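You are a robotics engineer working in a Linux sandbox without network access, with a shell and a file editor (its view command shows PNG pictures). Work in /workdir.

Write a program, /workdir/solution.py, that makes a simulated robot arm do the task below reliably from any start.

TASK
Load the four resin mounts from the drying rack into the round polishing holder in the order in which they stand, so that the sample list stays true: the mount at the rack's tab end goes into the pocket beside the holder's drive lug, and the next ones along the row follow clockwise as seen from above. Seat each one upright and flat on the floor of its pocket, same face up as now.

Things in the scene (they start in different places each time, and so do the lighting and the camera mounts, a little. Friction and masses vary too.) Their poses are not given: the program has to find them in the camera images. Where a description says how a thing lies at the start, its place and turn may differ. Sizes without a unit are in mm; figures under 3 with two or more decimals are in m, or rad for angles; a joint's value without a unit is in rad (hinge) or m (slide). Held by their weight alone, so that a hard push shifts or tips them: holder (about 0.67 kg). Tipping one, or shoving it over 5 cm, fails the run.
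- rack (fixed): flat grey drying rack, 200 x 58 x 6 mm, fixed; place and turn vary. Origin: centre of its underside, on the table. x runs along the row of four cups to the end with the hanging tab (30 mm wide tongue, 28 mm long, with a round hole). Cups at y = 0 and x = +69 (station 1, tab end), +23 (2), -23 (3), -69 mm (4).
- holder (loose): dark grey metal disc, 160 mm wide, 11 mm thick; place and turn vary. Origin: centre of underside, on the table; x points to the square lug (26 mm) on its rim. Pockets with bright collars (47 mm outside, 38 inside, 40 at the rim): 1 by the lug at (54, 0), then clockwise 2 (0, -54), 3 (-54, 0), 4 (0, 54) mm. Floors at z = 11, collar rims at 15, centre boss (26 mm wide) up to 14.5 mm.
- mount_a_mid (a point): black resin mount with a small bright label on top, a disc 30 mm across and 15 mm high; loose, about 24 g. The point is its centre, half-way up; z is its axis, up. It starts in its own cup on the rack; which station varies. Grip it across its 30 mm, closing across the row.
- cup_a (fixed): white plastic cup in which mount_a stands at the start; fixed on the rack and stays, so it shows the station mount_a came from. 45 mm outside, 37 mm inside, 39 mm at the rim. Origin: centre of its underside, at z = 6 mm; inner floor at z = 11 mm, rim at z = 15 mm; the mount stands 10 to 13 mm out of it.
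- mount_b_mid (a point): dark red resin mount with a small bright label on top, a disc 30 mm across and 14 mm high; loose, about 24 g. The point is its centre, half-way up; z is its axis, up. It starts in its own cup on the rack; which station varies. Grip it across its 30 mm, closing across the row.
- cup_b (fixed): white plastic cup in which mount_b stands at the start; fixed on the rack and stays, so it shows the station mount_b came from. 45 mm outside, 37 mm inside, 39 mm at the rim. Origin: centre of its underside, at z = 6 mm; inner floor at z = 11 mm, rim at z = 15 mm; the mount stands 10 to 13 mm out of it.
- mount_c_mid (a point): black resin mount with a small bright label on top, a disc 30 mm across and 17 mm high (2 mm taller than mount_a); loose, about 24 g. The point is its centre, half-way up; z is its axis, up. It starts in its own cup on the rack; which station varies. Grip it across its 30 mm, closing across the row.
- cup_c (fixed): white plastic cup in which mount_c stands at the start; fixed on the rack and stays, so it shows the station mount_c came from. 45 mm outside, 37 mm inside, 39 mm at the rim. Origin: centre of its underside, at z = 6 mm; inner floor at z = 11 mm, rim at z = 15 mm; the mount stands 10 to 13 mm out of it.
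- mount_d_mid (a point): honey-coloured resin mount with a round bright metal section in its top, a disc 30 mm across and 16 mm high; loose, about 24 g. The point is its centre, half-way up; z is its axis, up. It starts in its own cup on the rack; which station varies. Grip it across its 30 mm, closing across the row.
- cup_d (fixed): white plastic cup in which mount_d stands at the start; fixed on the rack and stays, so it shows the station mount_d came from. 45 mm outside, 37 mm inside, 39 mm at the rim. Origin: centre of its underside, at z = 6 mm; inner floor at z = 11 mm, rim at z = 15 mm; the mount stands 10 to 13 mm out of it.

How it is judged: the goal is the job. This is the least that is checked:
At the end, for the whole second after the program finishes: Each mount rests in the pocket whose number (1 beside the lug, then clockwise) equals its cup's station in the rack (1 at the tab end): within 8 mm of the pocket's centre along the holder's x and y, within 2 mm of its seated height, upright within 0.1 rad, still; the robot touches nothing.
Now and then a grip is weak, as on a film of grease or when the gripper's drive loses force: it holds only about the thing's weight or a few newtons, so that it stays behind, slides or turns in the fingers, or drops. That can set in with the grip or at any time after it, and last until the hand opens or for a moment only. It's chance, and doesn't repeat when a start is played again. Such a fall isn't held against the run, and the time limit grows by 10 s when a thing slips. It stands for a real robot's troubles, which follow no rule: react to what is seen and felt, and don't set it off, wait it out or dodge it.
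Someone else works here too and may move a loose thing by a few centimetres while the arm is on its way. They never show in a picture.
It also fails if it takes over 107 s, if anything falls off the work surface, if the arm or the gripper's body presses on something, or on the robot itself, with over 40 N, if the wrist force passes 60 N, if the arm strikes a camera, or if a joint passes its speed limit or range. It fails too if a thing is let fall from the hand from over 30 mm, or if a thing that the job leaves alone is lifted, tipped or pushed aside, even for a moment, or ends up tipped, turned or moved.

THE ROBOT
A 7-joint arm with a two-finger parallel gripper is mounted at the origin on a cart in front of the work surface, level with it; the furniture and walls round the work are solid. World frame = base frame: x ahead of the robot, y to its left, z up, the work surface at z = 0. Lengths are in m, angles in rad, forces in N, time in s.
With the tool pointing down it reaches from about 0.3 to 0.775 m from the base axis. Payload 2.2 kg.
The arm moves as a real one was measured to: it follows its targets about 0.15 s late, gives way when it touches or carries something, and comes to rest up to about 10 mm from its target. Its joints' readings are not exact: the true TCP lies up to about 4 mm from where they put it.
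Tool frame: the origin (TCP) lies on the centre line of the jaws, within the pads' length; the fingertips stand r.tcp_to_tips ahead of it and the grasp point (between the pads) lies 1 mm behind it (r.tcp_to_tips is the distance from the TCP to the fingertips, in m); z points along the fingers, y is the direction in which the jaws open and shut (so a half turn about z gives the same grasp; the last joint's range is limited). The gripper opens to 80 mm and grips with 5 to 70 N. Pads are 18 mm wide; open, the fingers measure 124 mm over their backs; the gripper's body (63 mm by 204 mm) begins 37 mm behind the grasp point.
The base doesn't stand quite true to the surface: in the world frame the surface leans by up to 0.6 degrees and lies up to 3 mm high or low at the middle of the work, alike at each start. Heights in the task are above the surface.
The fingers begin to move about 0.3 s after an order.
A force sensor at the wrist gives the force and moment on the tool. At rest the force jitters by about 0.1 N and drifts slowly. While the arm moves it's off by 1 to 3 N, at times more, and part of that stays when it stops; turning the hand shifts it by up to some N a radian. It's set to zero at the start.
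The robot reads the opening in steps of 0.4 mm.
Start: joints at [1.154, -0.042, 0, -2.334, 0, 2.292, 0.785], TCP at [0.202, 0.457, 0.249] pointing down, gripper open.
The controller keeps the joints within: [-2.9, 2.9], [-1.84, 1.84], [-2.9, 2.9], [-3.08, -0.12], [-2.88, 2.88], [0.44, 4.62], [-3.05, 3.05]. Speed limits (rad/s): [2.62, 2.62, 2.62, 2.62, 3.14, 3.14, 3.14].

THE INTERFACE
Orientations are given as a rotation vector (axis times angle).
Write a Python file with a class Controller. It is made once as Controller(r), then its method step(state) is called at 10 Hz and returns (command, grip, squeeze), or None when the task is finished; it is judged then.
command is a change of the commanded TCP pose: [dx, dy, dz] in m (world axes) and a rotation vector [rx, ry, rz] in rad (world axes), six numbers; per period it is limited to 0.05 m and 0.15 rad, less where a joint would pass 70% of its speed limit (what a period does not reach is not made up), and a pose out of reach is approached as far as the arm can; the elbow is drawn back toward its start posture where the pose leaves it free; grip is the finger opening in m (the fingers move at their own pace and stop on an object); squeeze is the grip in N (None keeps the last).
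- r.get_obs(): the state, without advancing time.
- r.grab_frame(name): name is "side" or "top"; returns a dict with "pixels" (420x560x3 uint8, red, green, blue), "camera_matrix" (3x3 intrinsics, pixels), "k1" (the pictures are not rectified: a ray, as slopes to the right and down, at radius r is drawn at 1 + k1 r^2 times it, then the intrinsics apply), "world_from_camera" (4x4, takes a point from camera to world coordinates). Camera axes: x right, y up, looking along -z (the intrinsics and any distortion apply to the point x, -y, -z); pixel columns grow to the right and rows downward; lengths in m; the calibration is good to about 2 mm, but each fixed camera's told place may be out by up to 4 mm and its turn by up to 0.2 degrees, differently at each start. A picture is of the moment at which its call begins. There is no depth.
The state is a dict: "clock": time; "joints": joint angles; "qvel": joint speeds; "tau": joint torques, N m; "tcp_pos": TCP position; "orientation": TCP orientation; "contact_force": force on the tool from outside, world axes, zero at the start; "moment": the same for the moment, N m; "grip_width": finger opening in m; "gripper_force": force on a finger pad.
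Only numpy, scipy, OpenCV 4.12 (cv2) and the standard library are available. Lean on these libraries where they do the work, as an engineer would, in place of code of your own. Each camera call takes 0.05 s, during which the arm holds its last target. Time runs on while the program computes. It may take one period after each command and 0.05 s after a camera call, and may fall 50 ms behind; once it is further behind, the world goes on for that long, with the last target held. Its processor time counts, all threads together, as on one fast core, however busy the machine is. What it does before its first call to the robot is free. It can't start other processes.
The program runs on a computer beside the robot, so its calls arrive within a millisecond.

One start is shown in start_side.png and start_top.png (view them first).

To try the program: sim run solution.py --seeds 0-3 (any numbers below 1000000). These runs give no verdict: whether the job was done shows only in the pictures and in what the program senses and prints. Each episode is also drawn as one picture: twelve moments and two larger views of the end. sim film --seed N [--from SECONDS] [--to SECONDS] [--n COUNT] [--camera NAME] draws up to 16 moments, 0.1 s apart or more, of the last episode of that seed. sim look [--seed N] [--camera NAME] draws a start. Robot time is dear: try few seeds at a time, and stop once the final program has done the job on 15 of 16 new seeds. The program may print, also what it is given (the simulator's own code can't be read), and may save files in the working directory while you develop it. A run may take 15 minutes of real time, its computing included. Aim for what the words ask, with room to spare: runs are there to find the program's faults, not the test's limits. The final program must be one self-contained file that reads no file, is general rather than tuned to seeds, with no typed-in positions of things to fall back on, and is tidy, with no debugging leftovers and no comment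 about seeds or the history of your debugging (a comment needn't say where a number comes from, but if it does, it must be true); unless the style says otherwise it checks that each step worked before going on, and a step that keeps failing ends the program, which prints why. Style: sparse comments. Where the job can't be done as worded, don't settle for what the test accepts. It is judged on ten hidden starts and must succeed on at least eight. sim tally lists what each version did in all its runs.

View /workdir/start_side.png

View /workdir/start_top.png

```bash
cd /workdir; ls -la; sim --help; python3 -c "import sys,numpy,scipy,cv2;print(sys.version,numpy.__version__,scipy.__version__,cv2.__version__)"; nproc
```

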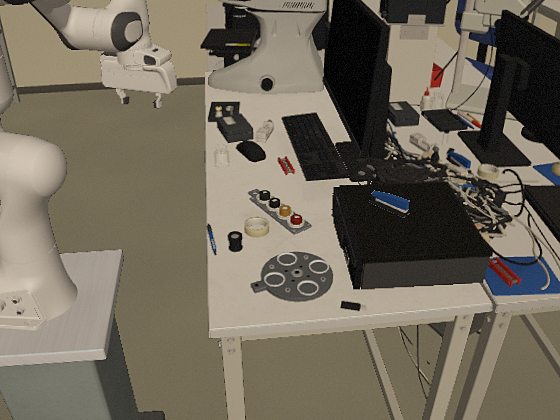

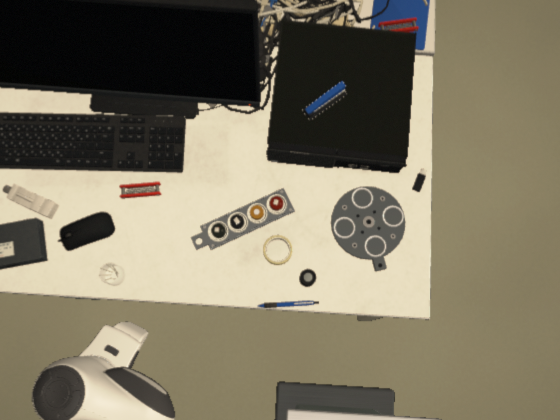

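```text
total 684
drwxr-xr-x  3 agent agent   4096 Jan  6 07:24 .
drwxr-xr-x 23 root  root    4096 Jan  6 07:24 ..
drwxr-xr-x  2 agent agent   4096 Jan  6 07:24 pics
-rw-r--r--  1 agent agent 418455 Jan  1  1970 start_side.png
-rw-r--r--  1 agent agent 264445 Jan  1  1970 start_top.png
usage: sim [-h] {run,look,film,tally} ...

positional arguments:
  {run,look,film,tally}

options:
  -h, --help            show this help message and exit
3.13.15 (main, Aug  5 2026, 12:25:43) [GCC 15.3.0] 2.3.5 1.16.1 4.12.0
4
```

```bash
cd /workdir; sim run --help; sim look --help; sim film --help; ls pics; for s in 1 2 3 4 5 6; do sim look --seed $s --camera top; done; ls pics
```

```text
usage: sim run [-h] [--seeds SEEDS] [--film] program

positional arguments:
  program

options:
  -h, --help     show this help message and exit
  --seeds SEEDS
  --film
usage: sim look [-h] [--seed SEED] [--camera CAMERA]

options:
  -h, --help       show this help message and exit
  --seed SEED
  --camera CAMERA
usage: sim film [-h] [--seed SEED] [--from START] [--to STOP] [--n N]
                [--camera CAMERA]

options:
  -h, --help       show this help message and exit
  --seed SEED
  --from START
  --to STOP
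  --n N
  --camera CAMERA
picture: /workdir/pics/look_1.png
picture: /workdir/pics/look_2.png
picture: /workdir/pics/look_3.png
picture: /workdir/pics/look_4.png
picture: /workdir/pics/look_5.png
picture: /workdir/pics/look_6.png
look_1.png
look_2.png
look_3.png
look_4.png
look_5.png
look_6.png
```

```bash
cd /workdir; python3 -c "
import cv2,numpy as np
im=[cv2.imread(f'pics/look_{i}.png') for i in range(1,7)]
print(im[0].shape)
cv2.imwrite('m.png',np.vstack([np.hstack(im[:3]),np.hstack(im[3:])]))"
```

View /workdir/m.png

```text
(420, 560, 3)
```

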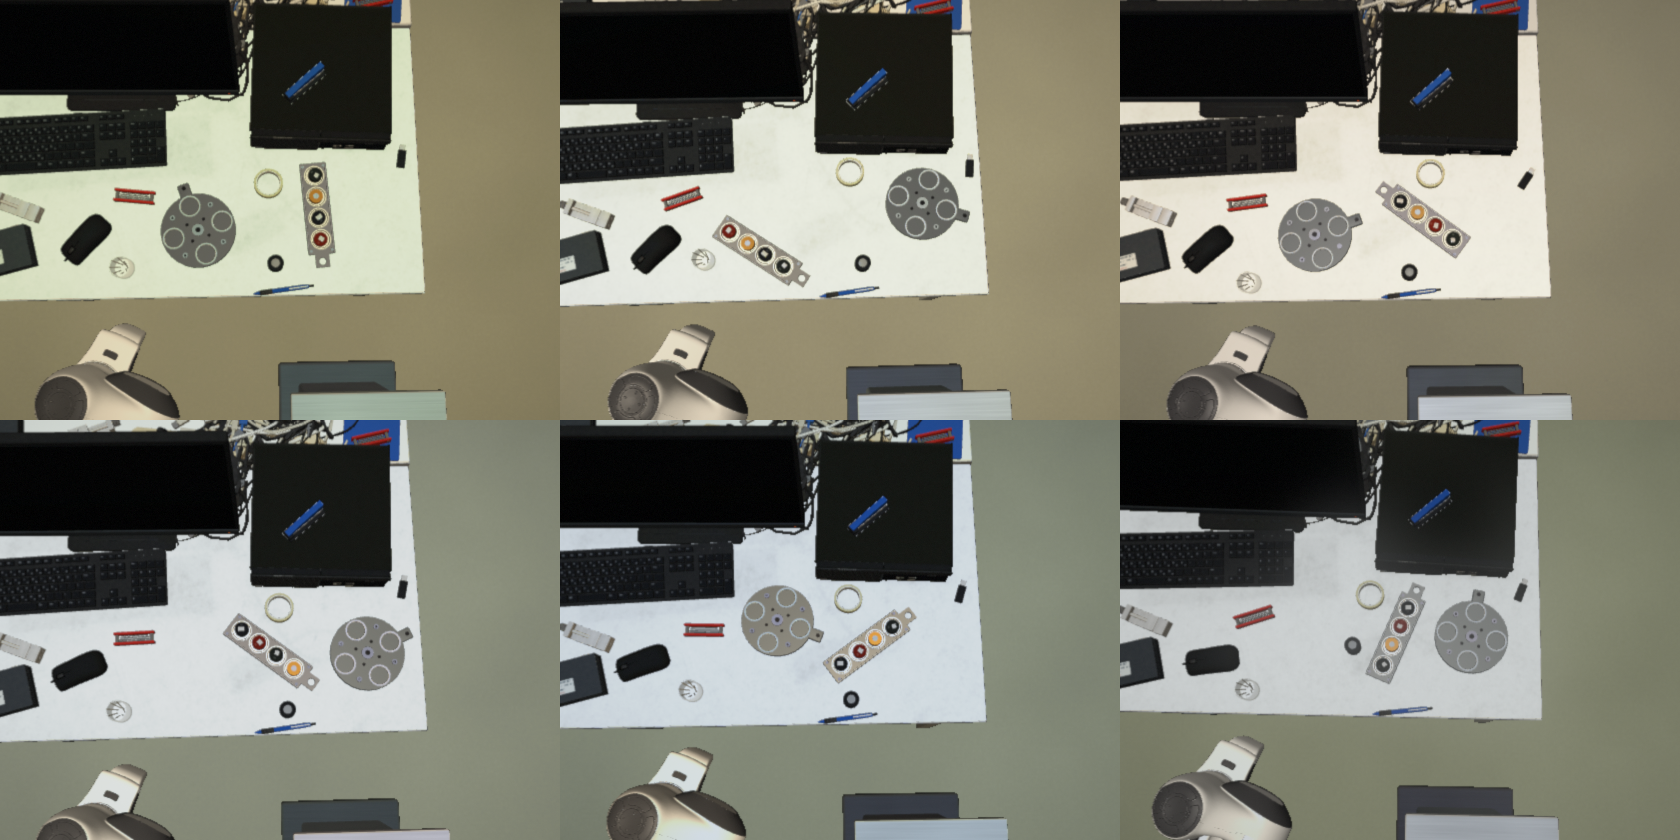

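```bash
cd /workdir; mkdir -p data; cat > cap.py <<'E'
import numpy as np, pickle, os, time
class Controller:
    def __init__(s,r):
        s.r=r
    def step(s,st):
        d={n:[s.r.grab_frame(n) for _ in range(2)] for n in('top','side')}
        d['st']=st
        k=len(os.listdir('/workdir/data'))
        pickle.dump(d,open(f'/workdir/data/c{time.time_ns()}.pkl','wb'))
        np.set_printoptions(precision=4,suppress=True)
        print(st,s.r.tcp_to_tips,[a for a in dir(s.r) if a[0]!='_'])
        for n in('top','side'): print({k:v for k,v in d[n][0].items() if k!='pixels'})
        return None
E
sim run cap.py --seeds 0-7 | cut -c1-400 | head -80; ls data
```

```text
seed 0: ran (1.5 s)
  peaks (forces smoothed over 0.04 s; joint_speed as a share of its limit): {'wrist_N': 0.03, 'joint_speed': 0.0}
  printed:
    {'clock': 0.0, 'joints': array([ 1.1539, -0.0426,  0.0001, -2.3373, -0.    ,  2.2922,  0.7854]), 'qvel': array([-0.0032, -0.001 , -0.0025,  0.0001,  0.0018,  0.0048,  0.0004]), 'tau': array([  0.1047, -26.9565,   0.0733,  21.3663,   0.4723,   2.4635,
             0.0405]), 'tcp_pos': array([0.2019, 0.4561, 0.2483]), 'orientation': array([ 2.6319,  1.713 , -0.0032]), 'contact_force': array([0., 0., 0.]), 'moment': array([-0.0016, -0.001 , -0.0024]), 'gripper_force': 0.0, 'grip_width': 0.080514} 0.008 ['Unreachable', 'get_obs', 'grab_frame', 'tcp_to_tips']
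    {'camera_matrix': array([[629.3358,   0.    , 277.6273],
           [  0.    , 629.3358, 212.7865],
           [  0.    ,   0.    ,   1.    ]]), 'k1': -0.00785956776821892, 'world_from_camera': array([[ 0.004 ,  0.9811, -0.1934,  0.2933],
           [-1.    ,  0.005 ,  0.0047,  0.2094],
           [ 0.0056,  0.1933,  0.9811,  1.3355],
           [ 0.    ,  0.    ,  0.    ,  1.    ]])}
    {'camera_matrix': array([[550.1106,   0.    , 285.7864],
           [  0.    , 550.1106, 207.4725],
           [  0.    ,   0.    ,   1.    ]]), 'k1': -0.10424655621680144, 'world_from_camera': array([[ 0.9908,  0.0879, -0.1028,  0.3956],
           [-0.1344,  0.557 , -0.8195, -0.8937],
           [-0.0148,  0.8258,  0.5637,  0.7852],
           [ 0.    ,  0.    ,  0.    ,  1.    ]])}
seed 1: ran (1.5 s)
  peaks (forces smoothed over 0.04 s; joint_speed as a share of its limit): {'wrist_N': 0.03, 'joint_speed': 0.0}
  printed:
    {'clock': 0.0, 'joints': array([ 1.1539, -0.0426,  0.0001, -2.3373,  0.    ,  2.2923,  0.7854]), 'qvel': array([-0.0027,  0.0002,  0.0037,  0.0029,  0.0022,  0.0023,  0.0014]), 'tau': array([  0.1052, -26.9525,   0.0752,  21.371 ,   0.4758,   2.465 ,
             0.0405]), 'tcp_pos': array([0.2019, 0.4561, 0.2483]), 'orientation': array([ 2.6319,  1.713 , -0.0032]), 'contact_force': array([0., 0., 0.]), 'moment': array([ 0.0024, -0.0054,  0.0016]), 'gripper_force': 0.0, 'grip_width': 0.080514} 0.008 ['Unreachable', 'get_obs', 'grab_frame', 'tcp_to_tips']
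    {'camera_matrix': array([[629.3358,   0.    , 277.6273],
           [  0.    , 629.3358, 212.7865],
           [  0.    ,   0.    ,   1.    ]]), 'k1': -0.00785956776821892, 'world_from_camera': array([[-0.0192,  0.9854, -0.1691,  0.2956],
           [-0.9998, -0.0176,  0.0109,  0.1979],
           [ 0.0078,  0.1692,  0.9855,  1.3327],
           [ 0.    ,  0.    ,  0.    ,  1.    ]])}
    {'camera_matrix': array([[550.1106,   0.    , 285.7864],
           [  0.    , 550.1106, 207.4725],
           [  0.    ,   0.    ,   1.    ]]), 'k1': -0.10424655621680144, 'world_from_camera': array([[ 0.9935,  0.0715, -0.0891,  0.4131],
           [-0.1141,  0.5852, -0.8028, -0.8884],
           [-0.0052,  0.8077,  0.5895,  0.8082],
           [ 0.    ,  0.    ,  0.    ,  1.    ]])}
seed 2: ran (1.5 s)
  peaks (forces smoothed over 0.04 s; joint_speed as a share of its limit): {'wrist_N': 0.03, 'joint_speed': 0.0}
  printed:
    {'clock': 0.0, 'joints': array([ 1.1539, -0.0426,  0.0001, -2.3373, -0.    ,  2.2923,  0.7854]), 'qvel': array([ 0.002 ,  0.0014,  0.0021, -0.0022,  0.0018,  0.0007,  0.0004]), 'tau': array([  0.1046, -26.9561,   0.0693,  21.3662,   0.4734,   2.4637,
             0.0362]), 'tcp_pos': array([0.2019, 0.4561, 0.2483]), 'orientation': array([ 2.6319,  1.7131, -0.0032]), 'contact_force': array([0., 0., 0.]), 'moment': array([ 0.0006,  0.0031, -0.0017]), 'gripper_force': 0.0, 'grip_width': 0.080514} 0.008 ['Unreachable', 'get_obs', 'grab_frame', 'tcp_to_tips']
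    {'camera_matrix': array([[629.3358,   0.    , 277.6273],
           [  0.    , 629.3358, 212.7865],
           [  0.    ,   0.    ,   1.    ]]), 'k1': -0.00785956776821892, 'world_from_camera': array([[-0.0286,  0.9818, -0.1877,  0.28  ],
           [-0.9996, -0.029 ,  0.0007,  0.1914],
           [-0.0048,  0.1876,  0.9822,  1.3593],
           [ 0.    ,  0.    ,  0.    ,  1.    ]])}
    {'camera_matrix': array([[550.1106,   0.    , 285.7864],
           [  0.    , 550.1106, 207.4725],
           [  0.    ,   0.    ,   1.    ]]), 'k1': -0.10424655621680144, 'world_from_camera': array([[ 0.9922,  0.0787, -0.097 ,  0.4176],
           [-0.1245,  0.5528, -0.8239, -0.8947],
           [-0.0112,  0.8296,  0.5583,  0.803 ],
           [ 0.    ,  0.    ,  0.    ,  1.    ]])}
seed 3: ran (1.5 s)
  peaks (forces smoothed over 0.04 s; joint_speed as a share of its limit): {'wrist_N': 0.03, 'joint_speed': 0.0}
  printed:
    {'clock': 0.0, 'joints': array([ 1.1539, -0.0426,  0.0001, -2.3373,  0.    ,  2.2922,  0.7854]), 'qvel': array([ 0.0004,  0.0021, -0.0004, -0.0015,  0.0003, -0.0021, -0.0001]), 'tau': array([  0.1087, -26.9544,   0.0713,  21.3626,   0.4733,   2.466 ,
             0.0413]), 'tcp_pos': array([0.2019, 0.4561, 0.2483]), 'orientation': array([ 2.6319,  1.713 , -0.0032]), 'contact_force': array([0., 0., 0.]), 'moment': array([-0.0016, -0.0022, -0.0034]), 'gripper_force': 0.0, 'grip_width': 0.080514} 0.008 ['Unreachable', 'get_obs', 'grab_frame', 'tcp_to_tips']
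    {'camera_matrix': array([[629.3358,   0.    , 277.6273],
           [  0.    , 629.3358, 212.7865],
           [  0.    ,   0.    ,   1.    ]]), 'k1': -0.00785956776821892, 'world_from_camera': array([[-0.0124,  0.9843, -0.1761,  0.2955],
           [-0.9999, -0.0127, -0.0009,  0.1909],
           [-0.0031,  0.1761,  0.9844,  1.3546],
           [ 0.    ,  0.    ,  0.    ,  1.    ]])}
    {'camera_matrix': array([[550.1106,   0.    , 285.7864],
           [  0.    , 550.1106, 207.4725],
           [  0.    ,   0.    ,   1.    ]]), 'k1': -0.10424655621680144, 'world_from_camera': array([[ 0.9929,  0.0441, -0.1103,  0.3952],
           [-0.1157,  0.5693, -0.8139, -0.8981],
           [ 0.0269,  0.8209,  0.5704,  0.7993],
           [ 0.    ,  0.    ,  0.    ,  1.    ]])}
seed 4: ran (1.5 s)
  peaks (forces smoothed over 0.04 s; joint_speed as a share of its limit): {'wrist_N': 0.03, 'joint_speed': 0.0}
  printed:
    {'clock': 0.0, 'joints': array([ 1.1539, -0.0426,  0.0001, -2.3373,  0.    ,  2.2922,  0.7854]), 'qvel': array([-0.0009, -0.0011, -0.0013,  0.0009,  0.0015, -0.0008, -0.0001]), 'tau': array([  0.1061, -26.9593,   0.0699,  21.3669,   0.4715,   2.469 ,
             0.0353]), 'tcp_pos': array([0.2019, 0.4561, 0.2483]), 'orientation': array([ 2.6319,  1.7131, -0.0032]), 'contact_force': array([0., 0., 0.]), 'moment': array([ 0.0063, -0.0045,  0.0067]), 'gripper_force': 0.0, 'grip_width': 0.080514} 0.008 ['Unreachable', 'get_obs', 'grab_frame', 'tcp_to_tips']
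    {'camera_matrix': array([[629.3358,   0.    , 277.6273],
           [  0.    , 629.3358, 212.7865],
           [  0.    ,   0.    ,   1.    ]]), 'k1': -0.00785956776821892, 'world_from_camera': array([[-0.0306,  0.9801, -0.1962,  0.2971],
           [-0.9995, -0.0291,  0.011 ,  0.1974],
           [ 0.0051,  0.1964,  0.9805,  1.3301],
           [ 0.    ,  0.    ,  0.    ,  1.    ]])}
    {'camera_matrix': array([[550.1106,   0.    , 285.7864],
c1799220364453415624.pkl
c1799220364848585049.pkl
c1799220364864995274.pkl
c1799220368237461111.pkl
c1799220374519947383.pkl
c1799220374858636591.pkl
c1799220375112889264.pkl
c1799220380963976152.pkl
```

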